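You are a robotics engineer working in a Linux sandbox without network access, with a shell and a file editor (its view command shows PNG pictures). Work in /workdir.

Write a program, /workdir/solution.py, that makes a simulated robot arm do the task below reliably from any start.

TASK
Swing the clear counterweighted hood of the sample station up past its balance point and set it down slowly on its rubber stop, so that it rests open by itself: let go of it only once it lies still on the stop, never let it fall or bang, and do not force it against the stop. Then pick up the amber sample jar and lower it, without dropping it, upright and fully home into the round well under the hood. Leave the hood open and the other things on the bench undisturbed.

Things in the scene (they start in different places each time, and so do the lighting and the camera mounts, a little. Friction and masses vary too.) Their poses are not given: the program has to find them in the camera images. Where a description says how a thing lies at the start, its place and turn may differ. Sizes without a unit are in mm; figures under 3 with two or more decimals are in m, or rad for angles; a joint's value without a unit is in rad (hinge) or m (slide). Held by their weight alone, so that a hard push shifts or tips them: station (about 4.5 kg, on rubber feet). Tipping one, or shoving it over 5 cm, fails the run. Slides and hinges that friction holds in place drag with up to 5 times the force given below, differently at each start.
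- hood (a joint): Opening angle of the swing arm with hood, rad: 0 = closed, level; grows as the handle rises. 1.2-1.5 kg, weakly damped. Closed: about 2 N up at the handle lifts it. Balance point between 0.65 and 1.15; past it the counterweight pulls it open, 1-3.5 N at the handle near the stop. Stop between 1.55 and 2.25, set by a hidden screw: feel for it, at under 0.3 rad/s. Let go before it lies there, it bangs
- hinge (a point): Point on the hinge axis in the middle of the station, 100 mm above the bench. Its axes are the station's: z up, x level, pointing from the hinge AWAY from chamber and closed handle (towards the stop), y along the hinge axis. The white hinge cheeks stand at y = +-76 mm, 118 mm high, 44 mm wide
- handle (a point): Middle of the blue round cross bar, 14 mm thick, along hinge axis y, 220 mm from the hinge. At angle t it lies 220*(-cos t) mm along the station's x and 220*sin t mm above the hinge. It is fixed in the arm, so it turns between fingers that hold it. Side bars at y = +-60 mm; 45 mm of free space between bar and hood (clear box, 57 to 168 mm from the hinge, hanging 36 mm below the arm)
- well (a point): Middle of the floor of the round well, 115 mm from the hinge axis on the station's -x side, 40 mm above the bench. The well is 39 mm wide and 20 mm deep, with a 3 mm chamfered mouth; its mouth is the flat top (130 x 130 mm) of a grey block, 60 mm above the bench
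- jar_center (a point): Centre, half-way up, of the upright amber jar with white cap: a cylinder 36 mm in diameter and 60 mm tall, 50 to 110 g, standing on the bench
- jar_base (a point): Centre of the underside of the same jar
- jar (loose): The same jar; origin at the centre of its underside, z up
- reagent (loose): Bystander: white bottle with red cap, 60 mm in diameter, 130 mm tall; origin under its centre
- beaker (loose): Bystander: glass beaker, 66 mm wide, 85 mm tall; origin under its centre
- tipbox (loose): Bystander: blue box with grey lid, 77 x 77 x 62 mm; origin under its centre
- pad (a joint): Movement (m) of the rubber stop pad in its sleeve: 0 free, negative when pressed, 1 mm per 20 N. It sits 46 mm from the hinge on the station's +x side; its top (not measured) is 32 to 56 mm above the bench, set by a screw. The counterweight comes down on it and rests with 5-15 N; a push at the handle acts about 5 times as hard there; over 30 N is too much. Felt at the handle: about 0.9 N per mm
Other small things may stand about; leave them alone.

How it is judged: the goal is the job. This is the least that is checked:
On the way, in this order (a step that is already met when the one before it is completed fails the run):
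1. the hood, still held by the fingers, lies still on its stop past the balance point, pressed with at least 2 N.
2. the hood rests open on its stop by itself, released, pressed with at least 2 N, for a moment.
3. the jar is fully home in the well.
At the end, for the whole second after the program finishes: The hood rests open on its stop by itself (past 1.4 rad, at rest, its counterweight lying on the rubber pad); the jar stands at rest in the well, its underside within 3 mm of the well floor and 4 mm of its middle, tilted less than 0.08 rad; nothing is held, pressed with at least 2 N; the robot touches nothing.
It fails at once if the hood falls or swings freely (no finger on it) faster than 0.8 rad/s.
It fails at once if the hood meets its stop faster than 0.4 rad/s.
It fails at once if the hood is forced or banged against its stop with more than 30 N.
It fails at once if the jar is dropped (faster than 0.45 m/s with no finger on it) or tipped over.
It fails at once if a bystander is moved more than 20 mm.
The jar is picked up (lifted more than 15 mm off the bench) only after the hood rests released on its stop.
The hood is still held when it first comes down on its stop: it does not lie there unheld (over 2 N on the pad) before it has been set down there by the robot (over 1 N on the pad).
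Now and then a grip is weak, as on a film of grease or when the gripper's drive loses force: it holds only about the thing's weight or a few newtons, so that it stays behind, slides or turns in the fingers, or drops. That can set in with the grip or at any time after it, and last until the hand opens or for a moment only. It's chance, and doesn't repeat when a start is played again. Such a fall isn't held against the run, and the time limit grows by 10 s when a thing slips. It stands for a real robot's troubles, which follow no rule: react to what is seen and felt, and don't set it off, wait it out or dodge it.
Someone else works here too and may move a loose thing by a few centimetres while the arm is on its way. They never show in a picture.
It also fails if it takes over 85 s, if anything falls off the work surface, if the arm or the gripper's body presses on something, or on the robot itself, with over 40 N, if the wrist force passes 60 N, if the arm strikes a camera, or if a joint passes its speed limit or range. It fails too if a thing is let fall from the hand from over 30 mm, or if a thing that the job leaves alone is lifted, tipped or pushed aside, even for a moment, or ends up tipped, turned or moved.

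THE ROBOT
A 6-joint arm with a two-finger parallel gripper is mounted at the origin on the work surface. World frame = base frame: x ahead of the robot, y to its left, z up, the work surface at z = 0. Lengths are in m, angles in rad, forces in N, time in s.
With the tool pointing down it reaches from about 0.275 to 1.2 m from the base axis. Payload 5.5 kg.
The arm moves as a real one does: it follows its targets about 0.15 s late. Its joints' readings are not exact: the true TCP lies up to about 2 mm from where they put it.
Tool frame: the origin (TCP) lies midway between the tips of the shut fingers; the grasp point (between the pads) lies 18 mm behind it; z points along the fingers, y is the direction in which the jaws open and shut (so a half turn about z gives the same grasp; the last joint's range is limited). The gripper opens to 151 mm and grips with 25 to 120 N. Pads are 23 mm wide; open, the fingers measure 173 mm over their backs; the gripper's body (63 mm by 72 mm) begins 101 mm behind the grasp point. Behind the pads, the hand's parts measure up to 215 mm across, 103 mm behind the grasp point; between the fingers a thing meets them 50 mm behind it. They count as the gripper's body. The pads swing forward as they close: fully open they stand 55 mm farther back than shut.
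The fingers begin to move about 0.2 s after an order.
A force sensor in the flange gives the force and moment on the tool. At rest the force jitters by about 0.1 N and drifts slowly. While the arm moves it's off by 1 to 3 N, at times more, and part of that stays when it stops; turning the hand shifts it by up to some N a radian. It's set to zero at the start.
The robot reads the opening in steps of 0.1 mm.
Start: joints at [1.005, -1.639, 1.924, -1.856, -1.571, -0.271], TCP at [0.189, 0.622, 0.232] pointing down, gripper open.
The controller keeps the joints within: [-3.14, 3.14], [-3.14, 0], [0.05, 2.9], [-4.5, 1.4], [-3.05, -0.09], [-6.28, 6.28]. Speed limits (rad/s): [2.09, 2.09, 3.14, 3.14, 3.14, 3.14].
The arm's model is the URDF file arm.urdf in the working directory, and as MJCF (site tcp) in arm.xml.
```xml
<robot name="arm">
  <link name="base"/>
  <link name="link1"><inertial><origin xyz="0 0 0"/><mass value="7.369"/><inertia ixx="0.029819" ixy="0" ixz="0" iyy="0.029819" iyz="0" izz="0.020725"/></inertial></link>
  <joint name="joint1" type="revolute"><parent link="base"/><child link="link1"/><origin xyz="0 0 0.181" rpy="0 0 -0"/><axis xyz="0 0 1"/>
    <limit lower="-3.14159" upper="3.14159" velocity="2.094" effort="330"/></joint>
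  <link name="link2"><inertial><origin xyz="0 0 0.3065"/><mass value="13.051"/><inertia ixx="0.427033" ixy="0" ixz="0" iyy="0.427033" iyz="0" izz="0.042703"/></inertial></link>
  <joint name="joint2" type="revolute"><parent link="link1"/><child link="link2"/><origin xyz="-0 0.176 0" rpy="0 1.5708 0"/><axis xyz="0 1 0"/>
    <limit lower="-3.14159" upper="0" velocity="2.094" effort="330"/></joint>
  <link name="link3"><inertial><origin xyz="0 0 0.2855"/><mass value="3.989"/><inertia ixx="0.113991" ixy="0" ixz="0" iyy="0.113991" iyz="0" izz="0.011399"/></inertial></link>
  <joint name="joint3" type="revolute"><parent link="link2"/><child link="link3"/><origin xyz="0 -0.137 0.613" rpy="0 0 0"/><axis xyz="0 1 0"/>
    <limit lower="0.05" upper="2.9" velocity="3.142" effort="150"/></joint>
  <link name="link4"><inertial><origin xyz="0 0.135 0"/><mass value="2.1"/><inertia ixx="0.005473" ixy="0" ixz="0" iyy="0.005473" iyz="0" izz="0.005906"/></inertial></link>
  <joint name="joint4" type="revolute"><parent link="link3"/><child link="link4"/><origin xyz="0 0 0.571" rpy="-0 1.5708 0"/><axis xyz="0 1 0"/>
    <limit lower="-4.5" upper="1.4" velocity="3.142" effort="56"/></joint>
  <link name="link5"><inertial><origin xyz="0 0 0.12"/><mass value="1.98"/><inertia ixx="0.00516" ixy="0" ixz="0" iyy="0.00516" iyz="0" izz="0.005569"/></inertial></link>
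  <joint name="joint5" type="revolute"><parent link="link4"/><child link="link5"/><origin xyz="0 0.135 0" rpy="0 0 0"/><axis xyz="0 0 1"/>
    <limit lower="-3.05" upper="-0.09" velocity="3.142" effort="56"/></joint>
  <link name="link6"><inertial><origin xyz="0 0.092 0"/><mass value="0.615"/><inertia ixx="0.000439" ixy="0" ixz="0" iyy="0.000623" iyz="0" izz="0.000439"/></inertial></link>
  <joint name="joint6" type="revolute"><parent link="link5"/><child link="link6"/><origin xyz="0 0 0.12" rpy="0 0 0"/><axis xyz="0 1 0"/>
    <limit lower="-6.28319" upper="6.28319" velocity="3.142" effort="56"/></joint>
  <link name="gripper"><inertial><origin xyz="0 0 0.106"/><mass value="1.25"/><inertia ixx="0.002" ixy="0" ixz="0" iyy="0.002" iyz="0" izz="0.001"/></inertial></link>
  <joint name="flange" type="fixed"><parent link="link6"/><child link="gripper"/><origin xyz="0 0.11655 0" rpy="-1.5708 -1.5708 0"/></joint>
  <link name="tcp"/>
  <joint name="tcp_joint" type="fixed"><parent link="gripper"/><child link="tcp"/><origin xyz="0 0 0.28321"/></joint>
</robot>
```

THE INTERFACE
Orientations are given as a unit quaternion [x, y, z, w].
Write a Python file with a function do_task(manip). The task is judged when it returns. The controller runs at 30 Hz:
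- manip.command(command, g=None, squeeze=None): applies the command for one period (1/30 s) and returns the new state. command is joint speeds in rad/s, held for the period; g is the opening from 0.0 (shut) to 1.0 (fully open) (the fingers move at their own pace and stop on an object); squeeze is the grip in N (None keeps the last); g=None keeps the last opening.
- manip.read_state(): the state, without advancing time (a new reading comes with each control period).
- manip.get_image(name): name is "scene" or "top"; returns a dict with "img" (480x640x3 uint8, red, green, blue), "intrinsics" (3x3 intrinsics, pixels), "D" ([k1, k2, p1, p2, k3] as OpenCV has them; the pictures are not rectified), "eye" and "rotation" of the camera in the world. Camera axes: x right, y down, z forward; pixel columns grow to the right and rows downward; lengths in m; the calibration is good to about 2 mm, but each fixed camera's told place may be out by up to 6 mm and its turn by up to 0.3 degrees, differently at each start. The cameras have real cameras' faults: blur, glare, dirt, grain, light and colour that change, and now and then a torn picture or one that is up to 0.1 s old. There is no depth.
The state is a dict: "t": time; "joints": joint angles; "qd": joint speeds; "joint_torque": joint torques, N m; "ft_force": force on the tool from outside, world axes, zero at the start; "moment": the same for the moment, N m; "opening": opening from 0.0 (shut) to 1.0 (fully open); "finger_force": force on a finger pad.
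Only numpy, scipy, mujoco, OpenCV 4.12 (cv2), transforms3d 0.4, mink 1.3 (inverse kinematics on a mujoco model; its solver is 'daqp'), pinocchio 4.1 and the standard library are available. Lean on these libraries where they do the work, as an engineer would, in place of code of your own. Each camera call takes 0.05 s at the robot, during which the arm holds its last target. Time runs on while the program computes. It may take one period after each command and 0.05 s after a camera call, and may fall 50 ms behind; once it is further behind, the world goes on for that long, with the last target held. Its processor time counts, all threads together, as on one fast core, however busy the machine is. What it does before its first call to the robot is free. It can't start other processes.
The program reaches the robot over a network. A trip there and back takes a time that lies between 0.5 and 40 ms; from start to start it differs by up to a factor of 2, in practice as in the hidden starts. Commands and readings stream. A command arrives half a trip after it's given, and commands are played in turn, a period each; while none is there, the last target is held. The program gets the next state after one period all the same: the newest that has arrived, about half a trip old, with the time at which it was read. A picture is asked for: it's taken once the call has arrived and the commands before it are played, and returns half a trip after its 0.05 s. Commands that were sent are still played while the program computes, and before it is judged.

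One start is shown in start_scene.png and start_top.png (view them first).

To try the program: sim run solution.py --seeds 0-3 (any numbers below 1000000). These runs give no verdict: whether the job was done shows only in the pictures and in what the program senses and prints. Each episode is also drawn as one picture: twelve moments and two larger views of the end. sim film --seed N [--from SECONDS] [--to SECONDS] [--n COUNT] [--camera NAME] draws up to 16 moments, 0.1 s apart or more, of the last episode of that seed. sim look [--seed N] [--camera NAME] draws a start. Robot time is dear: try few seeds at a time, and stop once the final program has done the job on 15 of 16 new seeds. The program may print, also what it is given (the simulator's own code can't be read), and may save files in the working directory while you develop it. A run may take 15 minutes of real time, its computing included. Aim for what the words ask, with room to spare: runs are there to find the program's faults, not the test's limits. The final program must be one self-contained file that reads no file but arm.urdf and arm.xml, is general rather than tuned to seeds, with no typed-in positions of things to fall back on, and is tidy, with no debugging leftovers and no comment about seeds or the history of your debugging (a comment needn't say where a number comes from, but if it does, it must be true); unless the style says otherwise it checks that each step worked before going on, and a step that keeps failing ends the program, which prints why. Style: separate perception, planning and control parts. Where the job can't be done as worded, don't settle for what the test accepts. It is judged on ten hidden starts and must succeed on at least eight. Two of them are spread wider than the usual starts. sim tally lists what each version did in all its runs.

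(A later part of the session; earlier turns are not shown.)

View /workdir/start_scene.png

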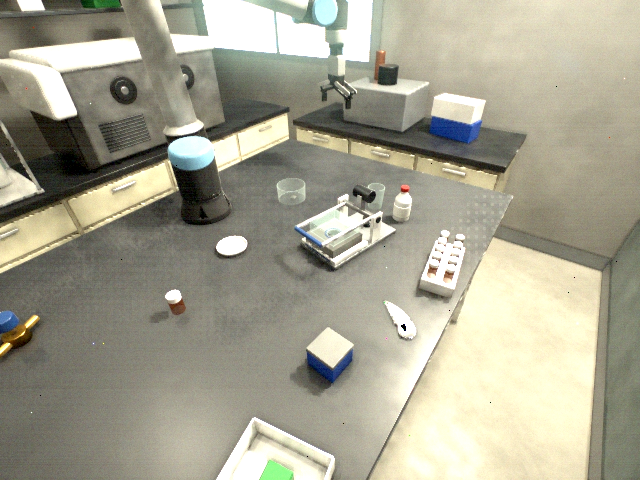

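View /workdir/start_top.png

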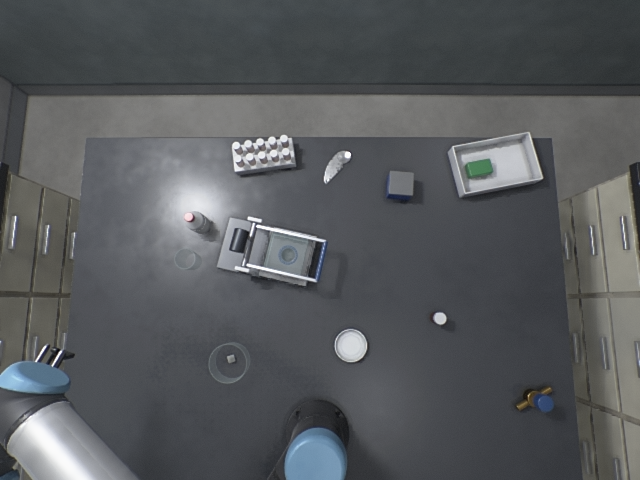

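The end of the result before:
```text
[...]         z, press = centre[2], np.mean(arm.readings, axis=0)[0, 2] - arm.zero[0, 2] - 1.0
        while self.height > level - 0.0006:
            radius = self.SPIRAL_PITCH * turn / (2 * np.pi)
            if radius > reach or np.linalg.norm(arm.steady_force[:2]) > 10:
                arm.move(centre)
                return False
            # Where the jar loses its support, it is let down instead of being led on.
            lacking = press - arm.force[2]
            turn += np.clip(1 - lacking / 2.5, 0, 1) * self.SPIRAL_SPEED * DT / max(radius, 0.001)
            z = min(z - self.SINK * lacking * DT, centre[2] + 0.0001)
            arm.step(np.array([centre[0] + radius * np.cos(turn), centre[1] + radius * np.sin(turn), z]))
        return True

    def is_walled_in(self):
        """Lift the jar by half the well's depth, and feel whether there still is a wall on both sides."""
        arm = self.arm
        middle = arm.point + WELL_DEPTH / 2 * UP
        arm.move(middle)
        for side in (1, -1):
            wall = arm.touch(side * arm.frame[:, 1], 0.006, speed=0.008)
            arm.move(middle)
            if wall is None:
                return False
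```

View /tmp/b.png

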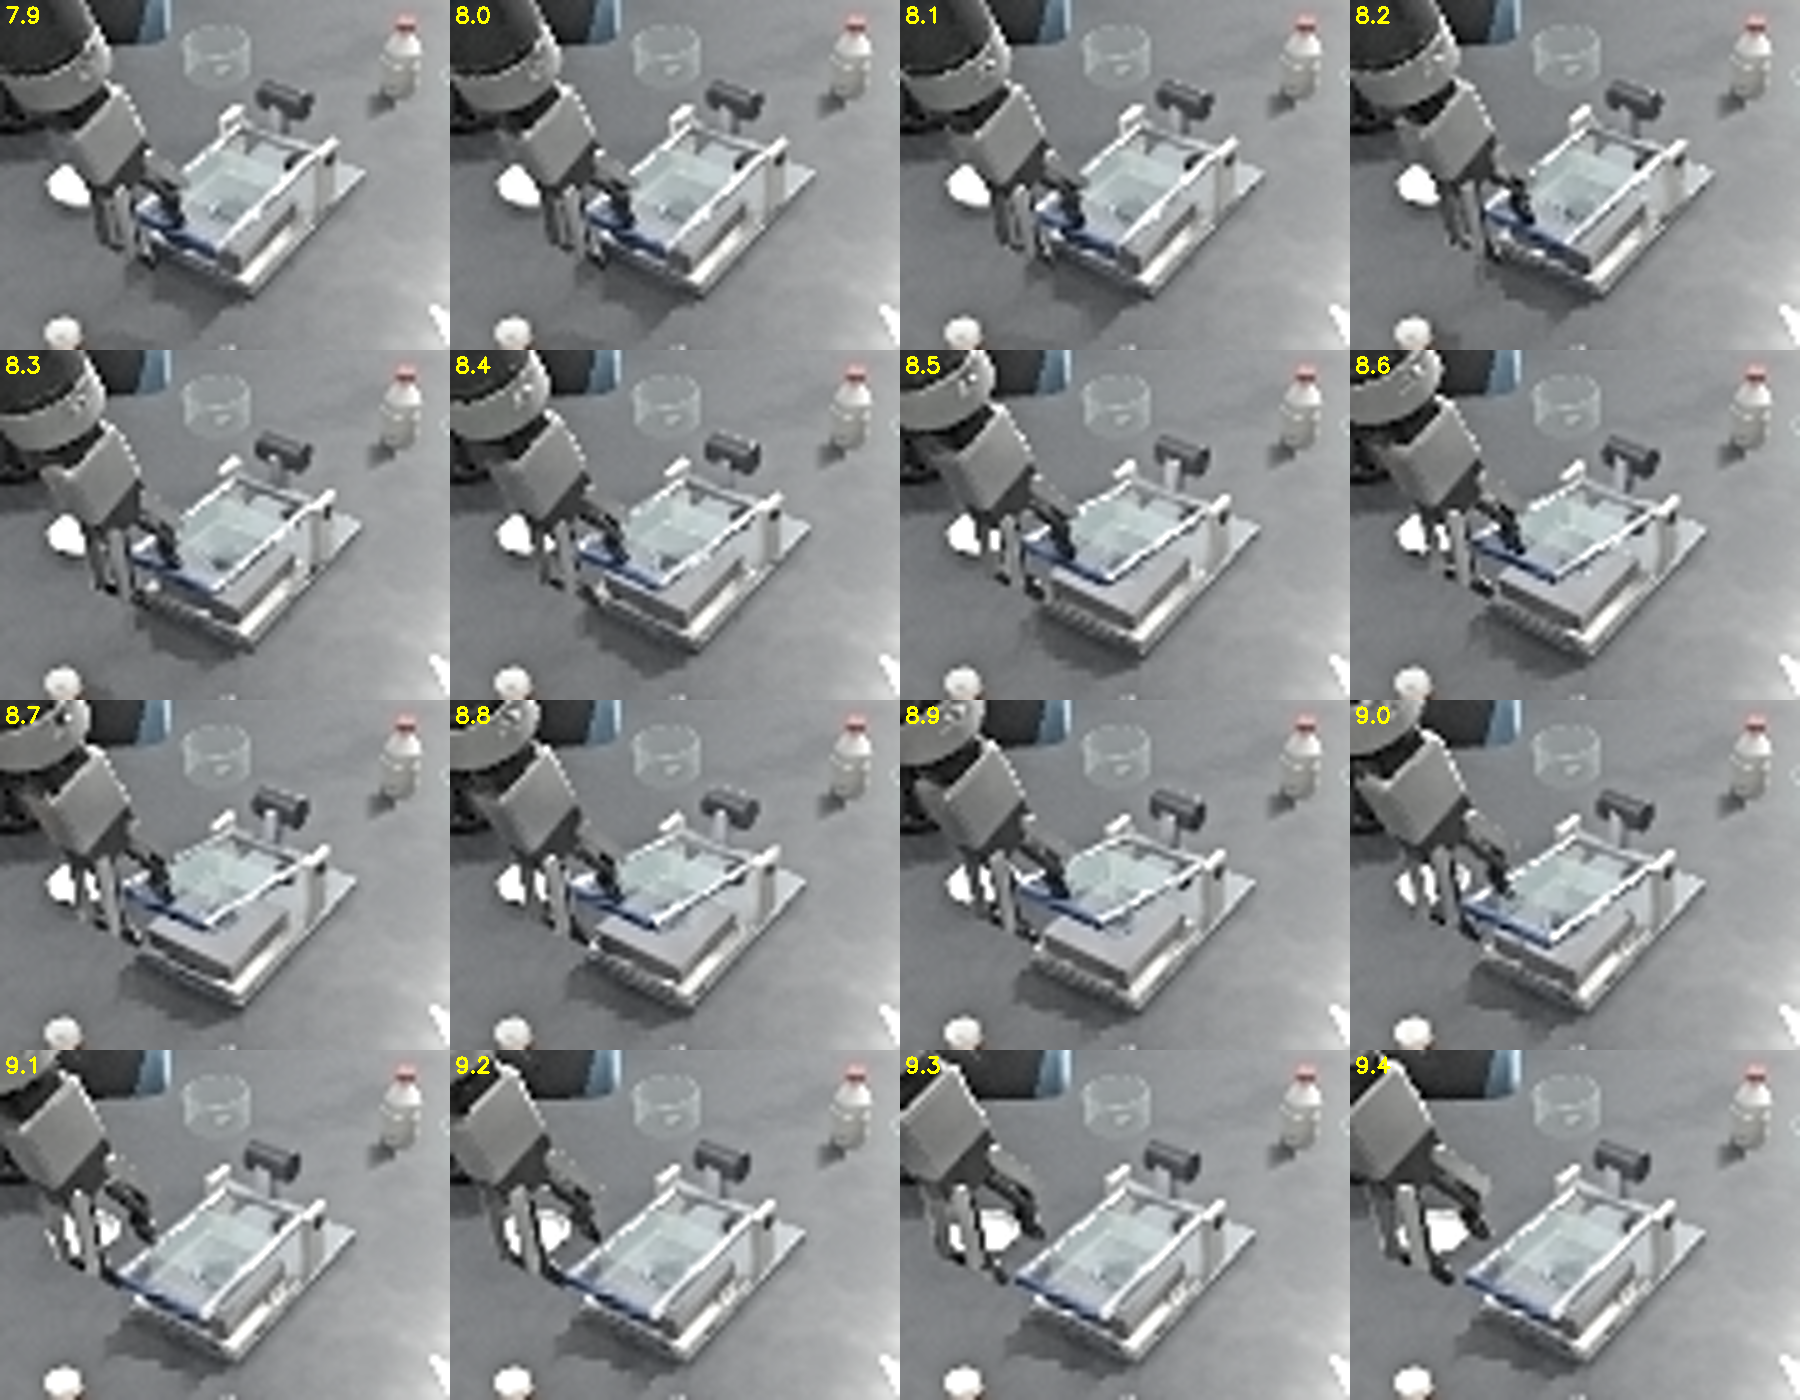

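```bash
cd /workdir && f=$(grep -l "seed 300: ran" /tmp/bash_jobs.*/*/stdout | head -1); cat $f | cut -c1-220
```

```bash
cd /workdir && ls -a . | head -40; grep -rl "seed 30[0-7]" /tmp/bash_jobs* . --include='*' -s -I | head; ls pics | grep -E "30[0-7]"; sim --help
```

```text
.
..
arm.urdf
arm.xml
dev
pics
solution.py
start_scene.png
start_top.png
film_97_300.png
film_97_301.png
film_97_302.png
film_97_303.png
film_97_304.png
film_97_305.png
film_97_306.png
film_97_307.png
usage: sim [-h] {run,look,film,tally} ...

positional arguments:
  {run,look,film,tally}

options:
  -h, --help            show this help message and exit
```

```bash
cd /workdir && cat > dev/early.py <<'E'
import sys,subprocess,cv2,numpy as np
rows=[]
for s in sys.argv[1:]:
    t=[]
    for a in (4.6,11.0):
        f=subprocess.run(f'sim film --seed {s} --from {a} --to {a+6:.1f} --n 16 --camera scene',shell=True,capture_output=True,text=True).stdout.split()[-1]
        im=cv2.imread(f)
        for i in range(16):
            r,c=divmod(i,4); x=cv2.resize(im[r*225+82:r*225+152,c*300+110:c*300+205],None,fx=2.5,fy=2.5,interpolation=cv2.INTER_CUBIC)
            cv2.putText(x,f'{s} {a+.4*i:.1f}',(3,14),0,.45,(0,255,255),1); t.append(x)
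    rows+=[np.hstack(t[i:i+8]) for i in range(0,32,8)]
cv2.imwrite(f'/tmp/e_{sys.argv[1]}.png',np.vstack(rows))
E
python dev/early.py 300 301; python dev/early.py 302 305; python dev/early.py 306 308; python dev/early.py 313
```

View /tmp/e_300.png

View /tmp/e_302.png

View /tmp/e_306.png

View /tmp/e_313.png

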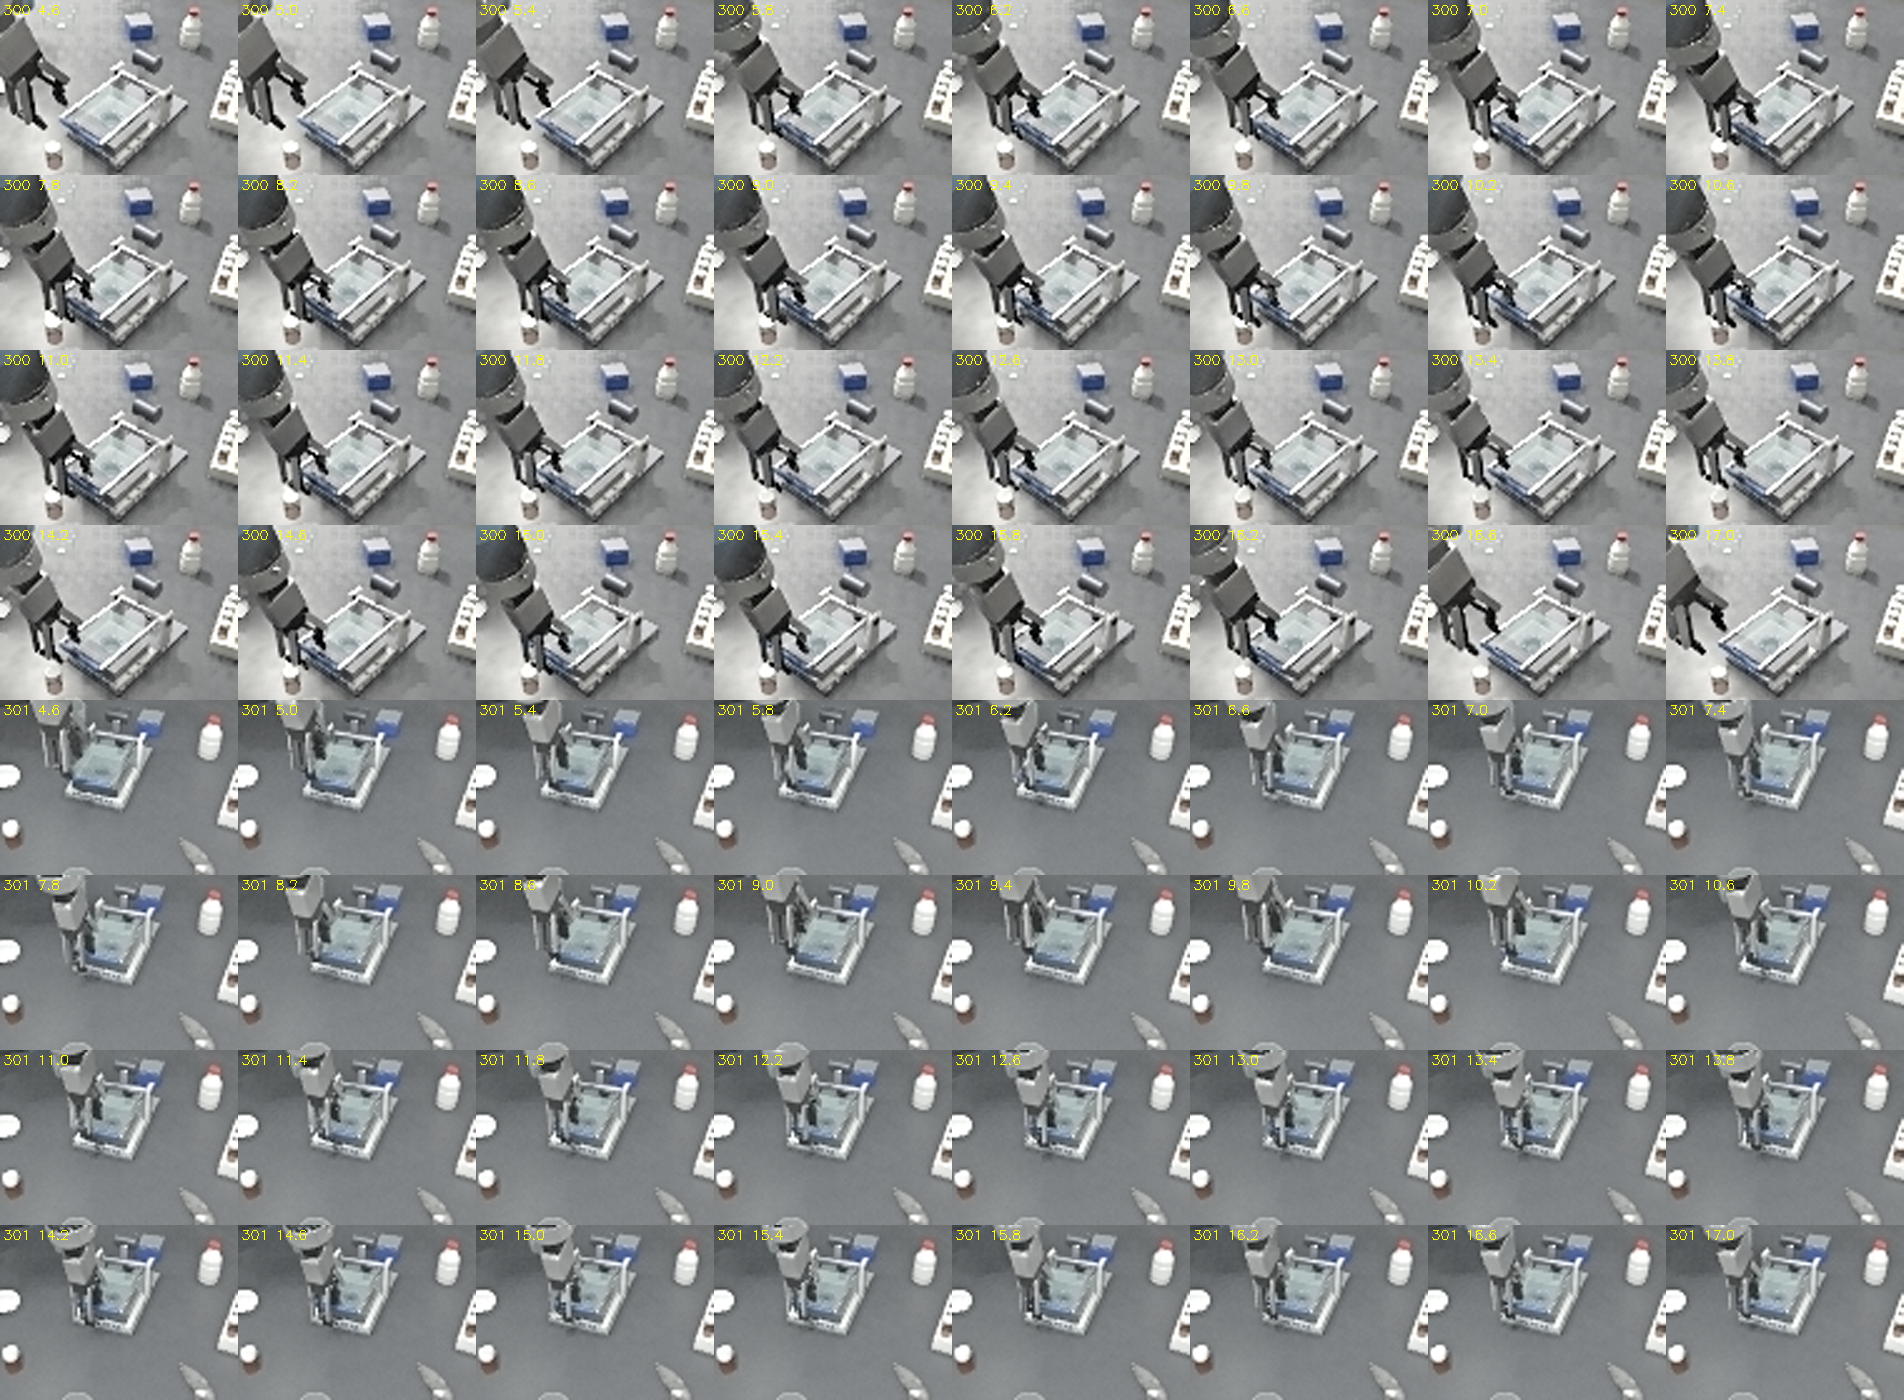

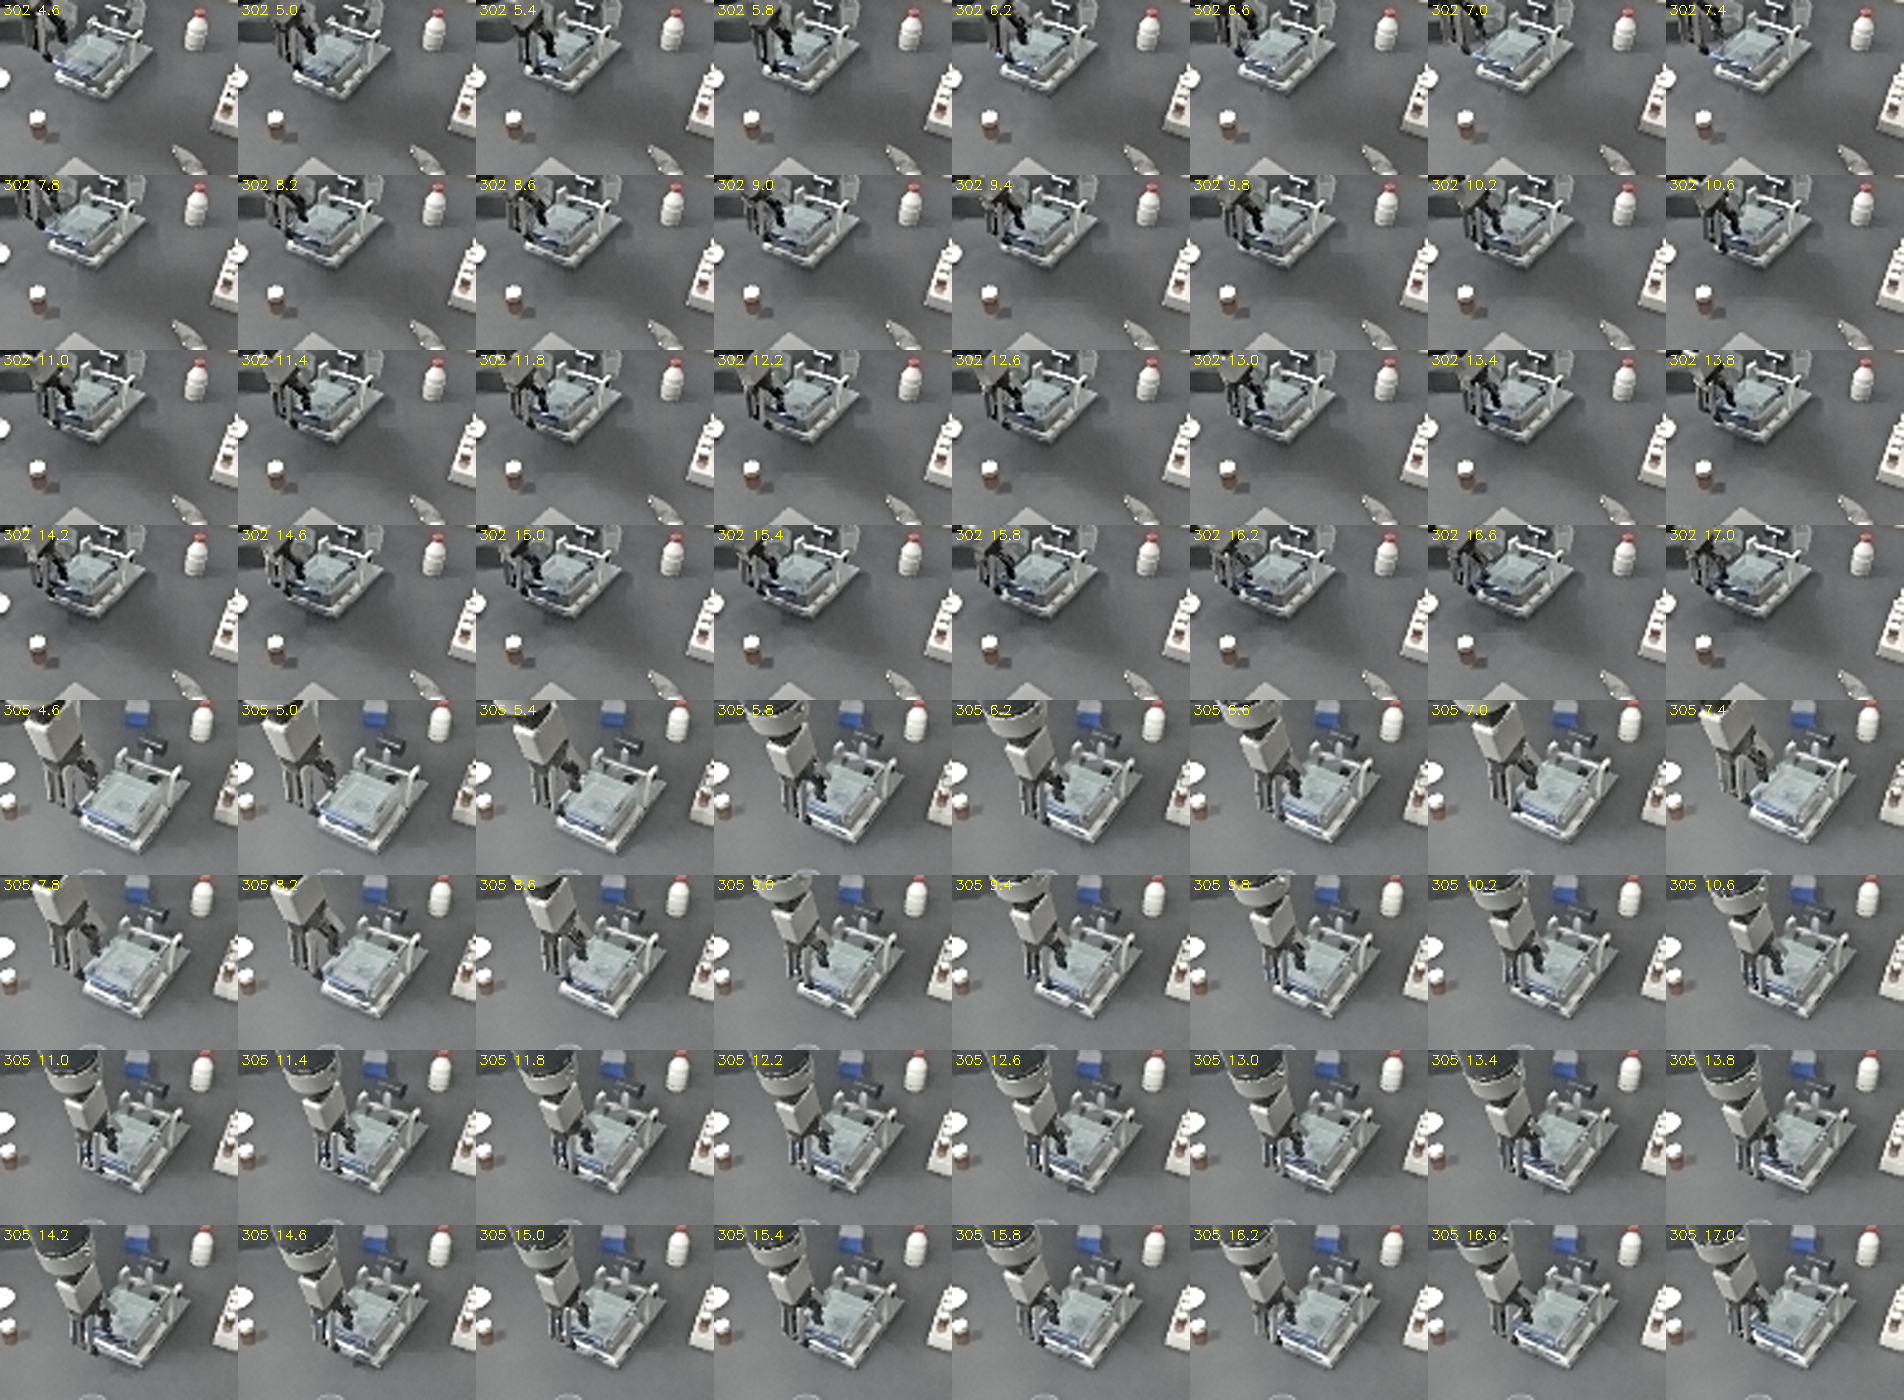

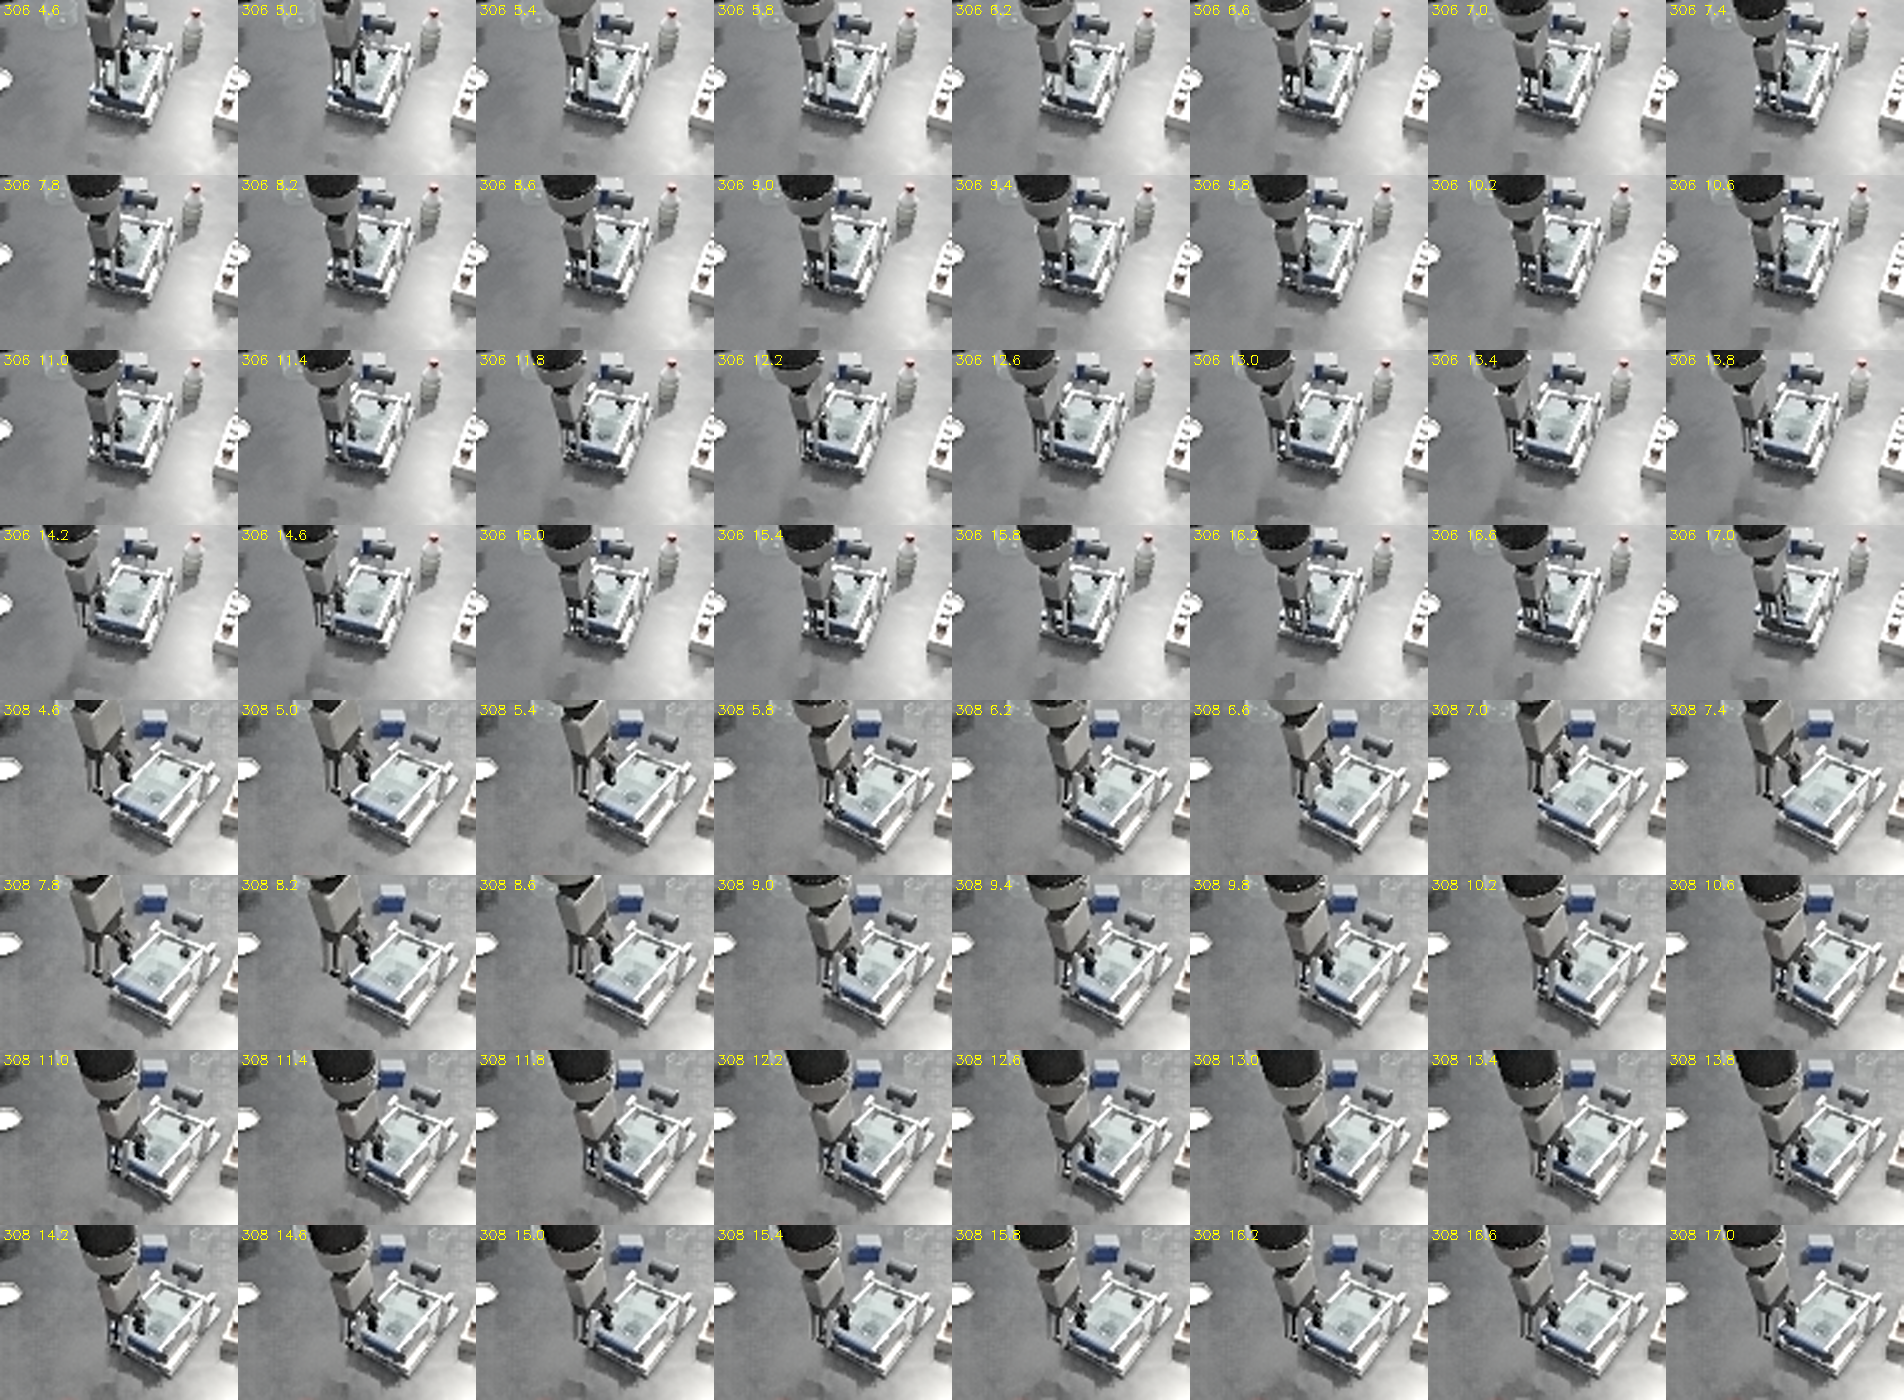

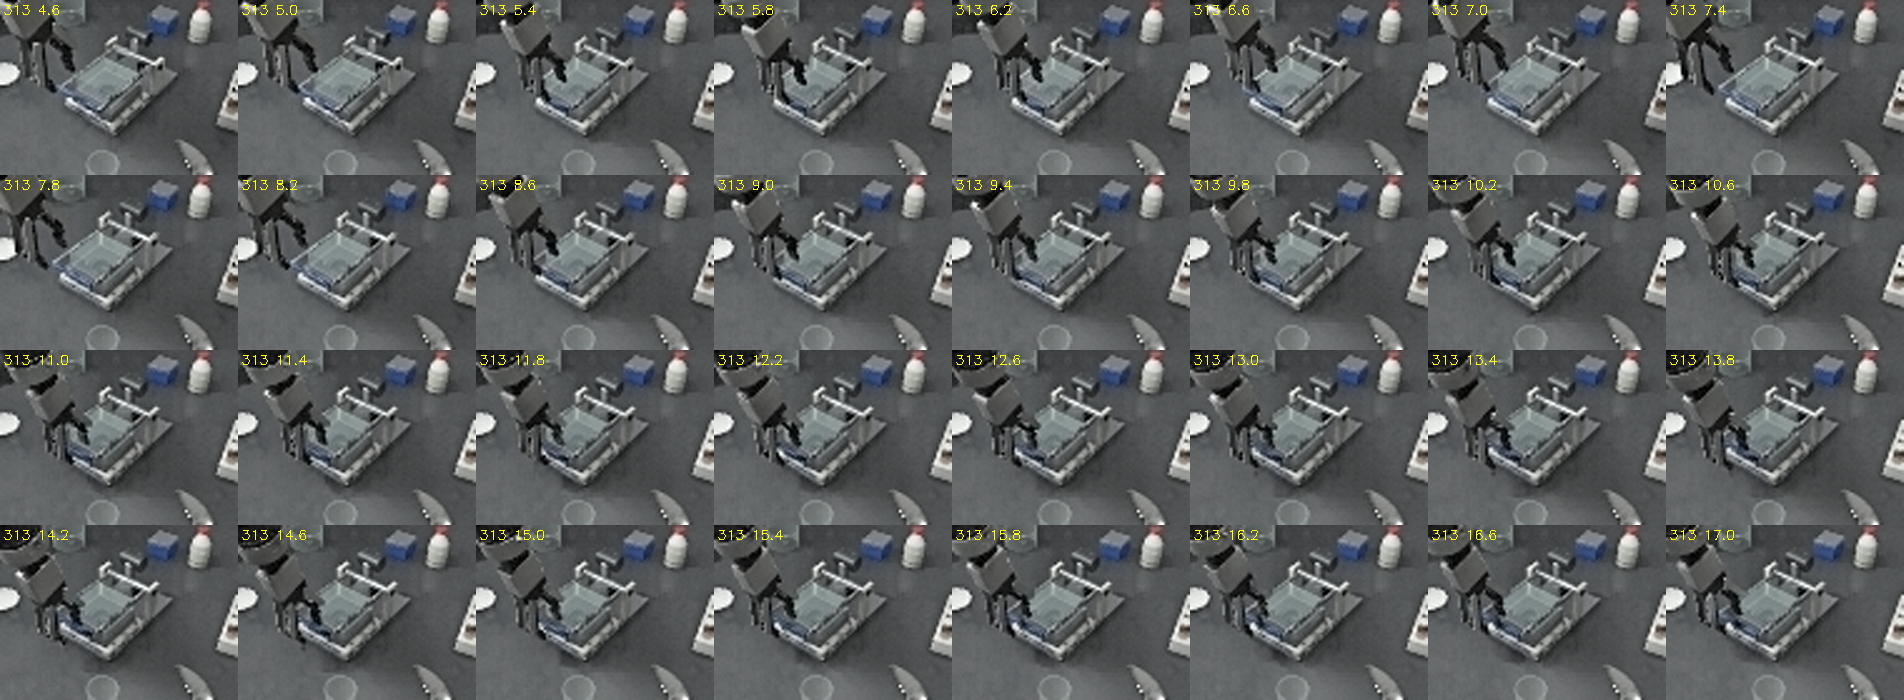

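```bash
cd /workdir && md5sum solution.py && python dev/early.py 205 && sim tally | head -3
```

View /tmp/e_205.png

```text
59a8548184a7302b1780d0b2c5aa5867  solution.py
versions 1-6: 50 runs
version 7, dev/e3.py: 2 runs, on seeds 7,14; peak wrist force 26 N, highest fall 0 mm, largest shift of a thing to be left alone 0 mm
version 8, dev/e3.py: 6 runs, on seeds 7,14,16-19; peak wrist force 9 N, highest fall 0 mm, largest shift of a thing to be left alone 0 mm
```

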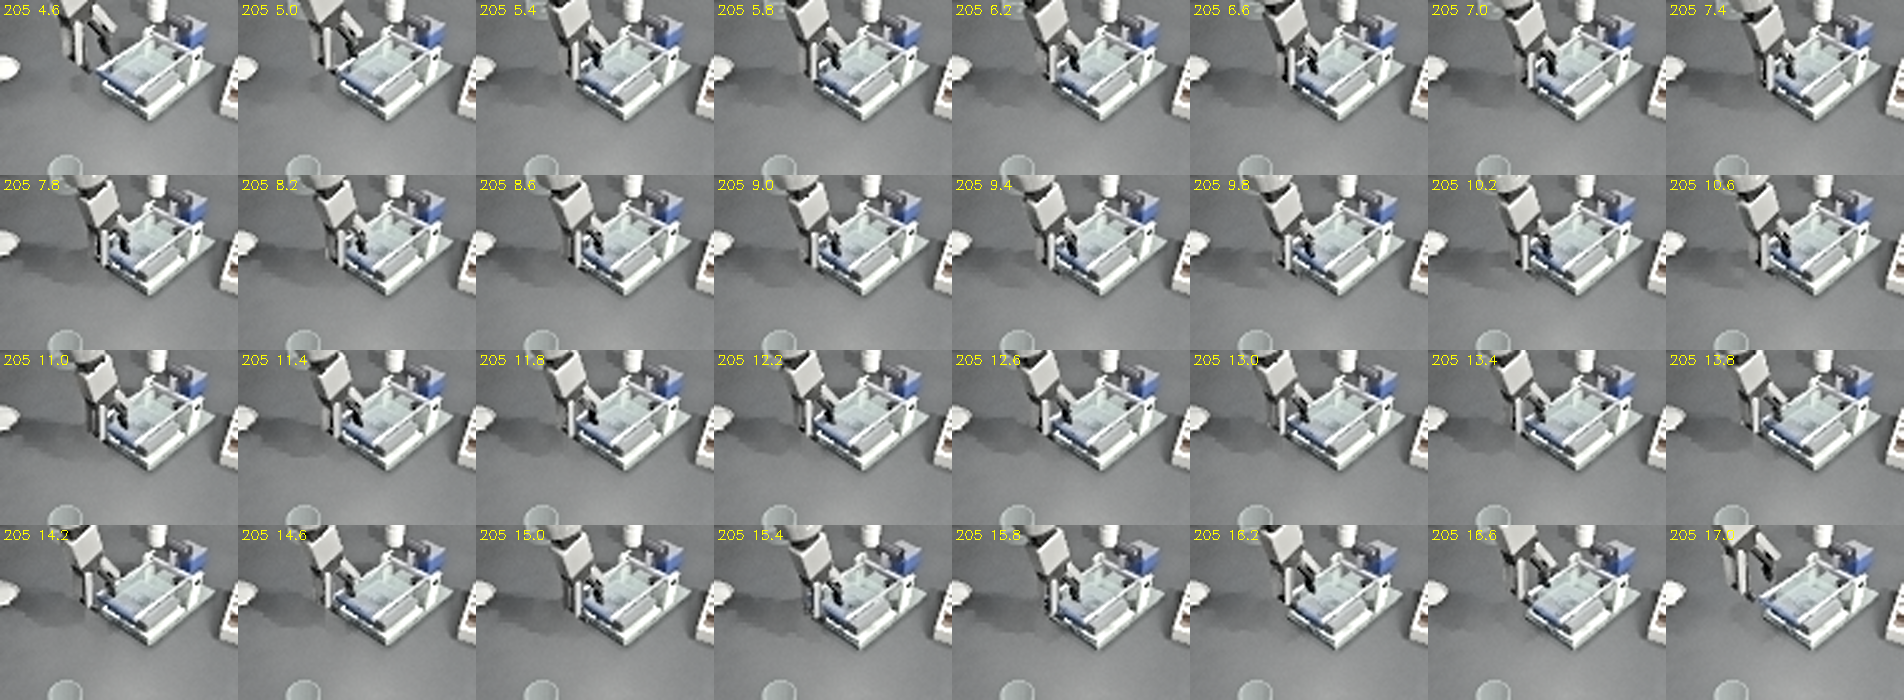

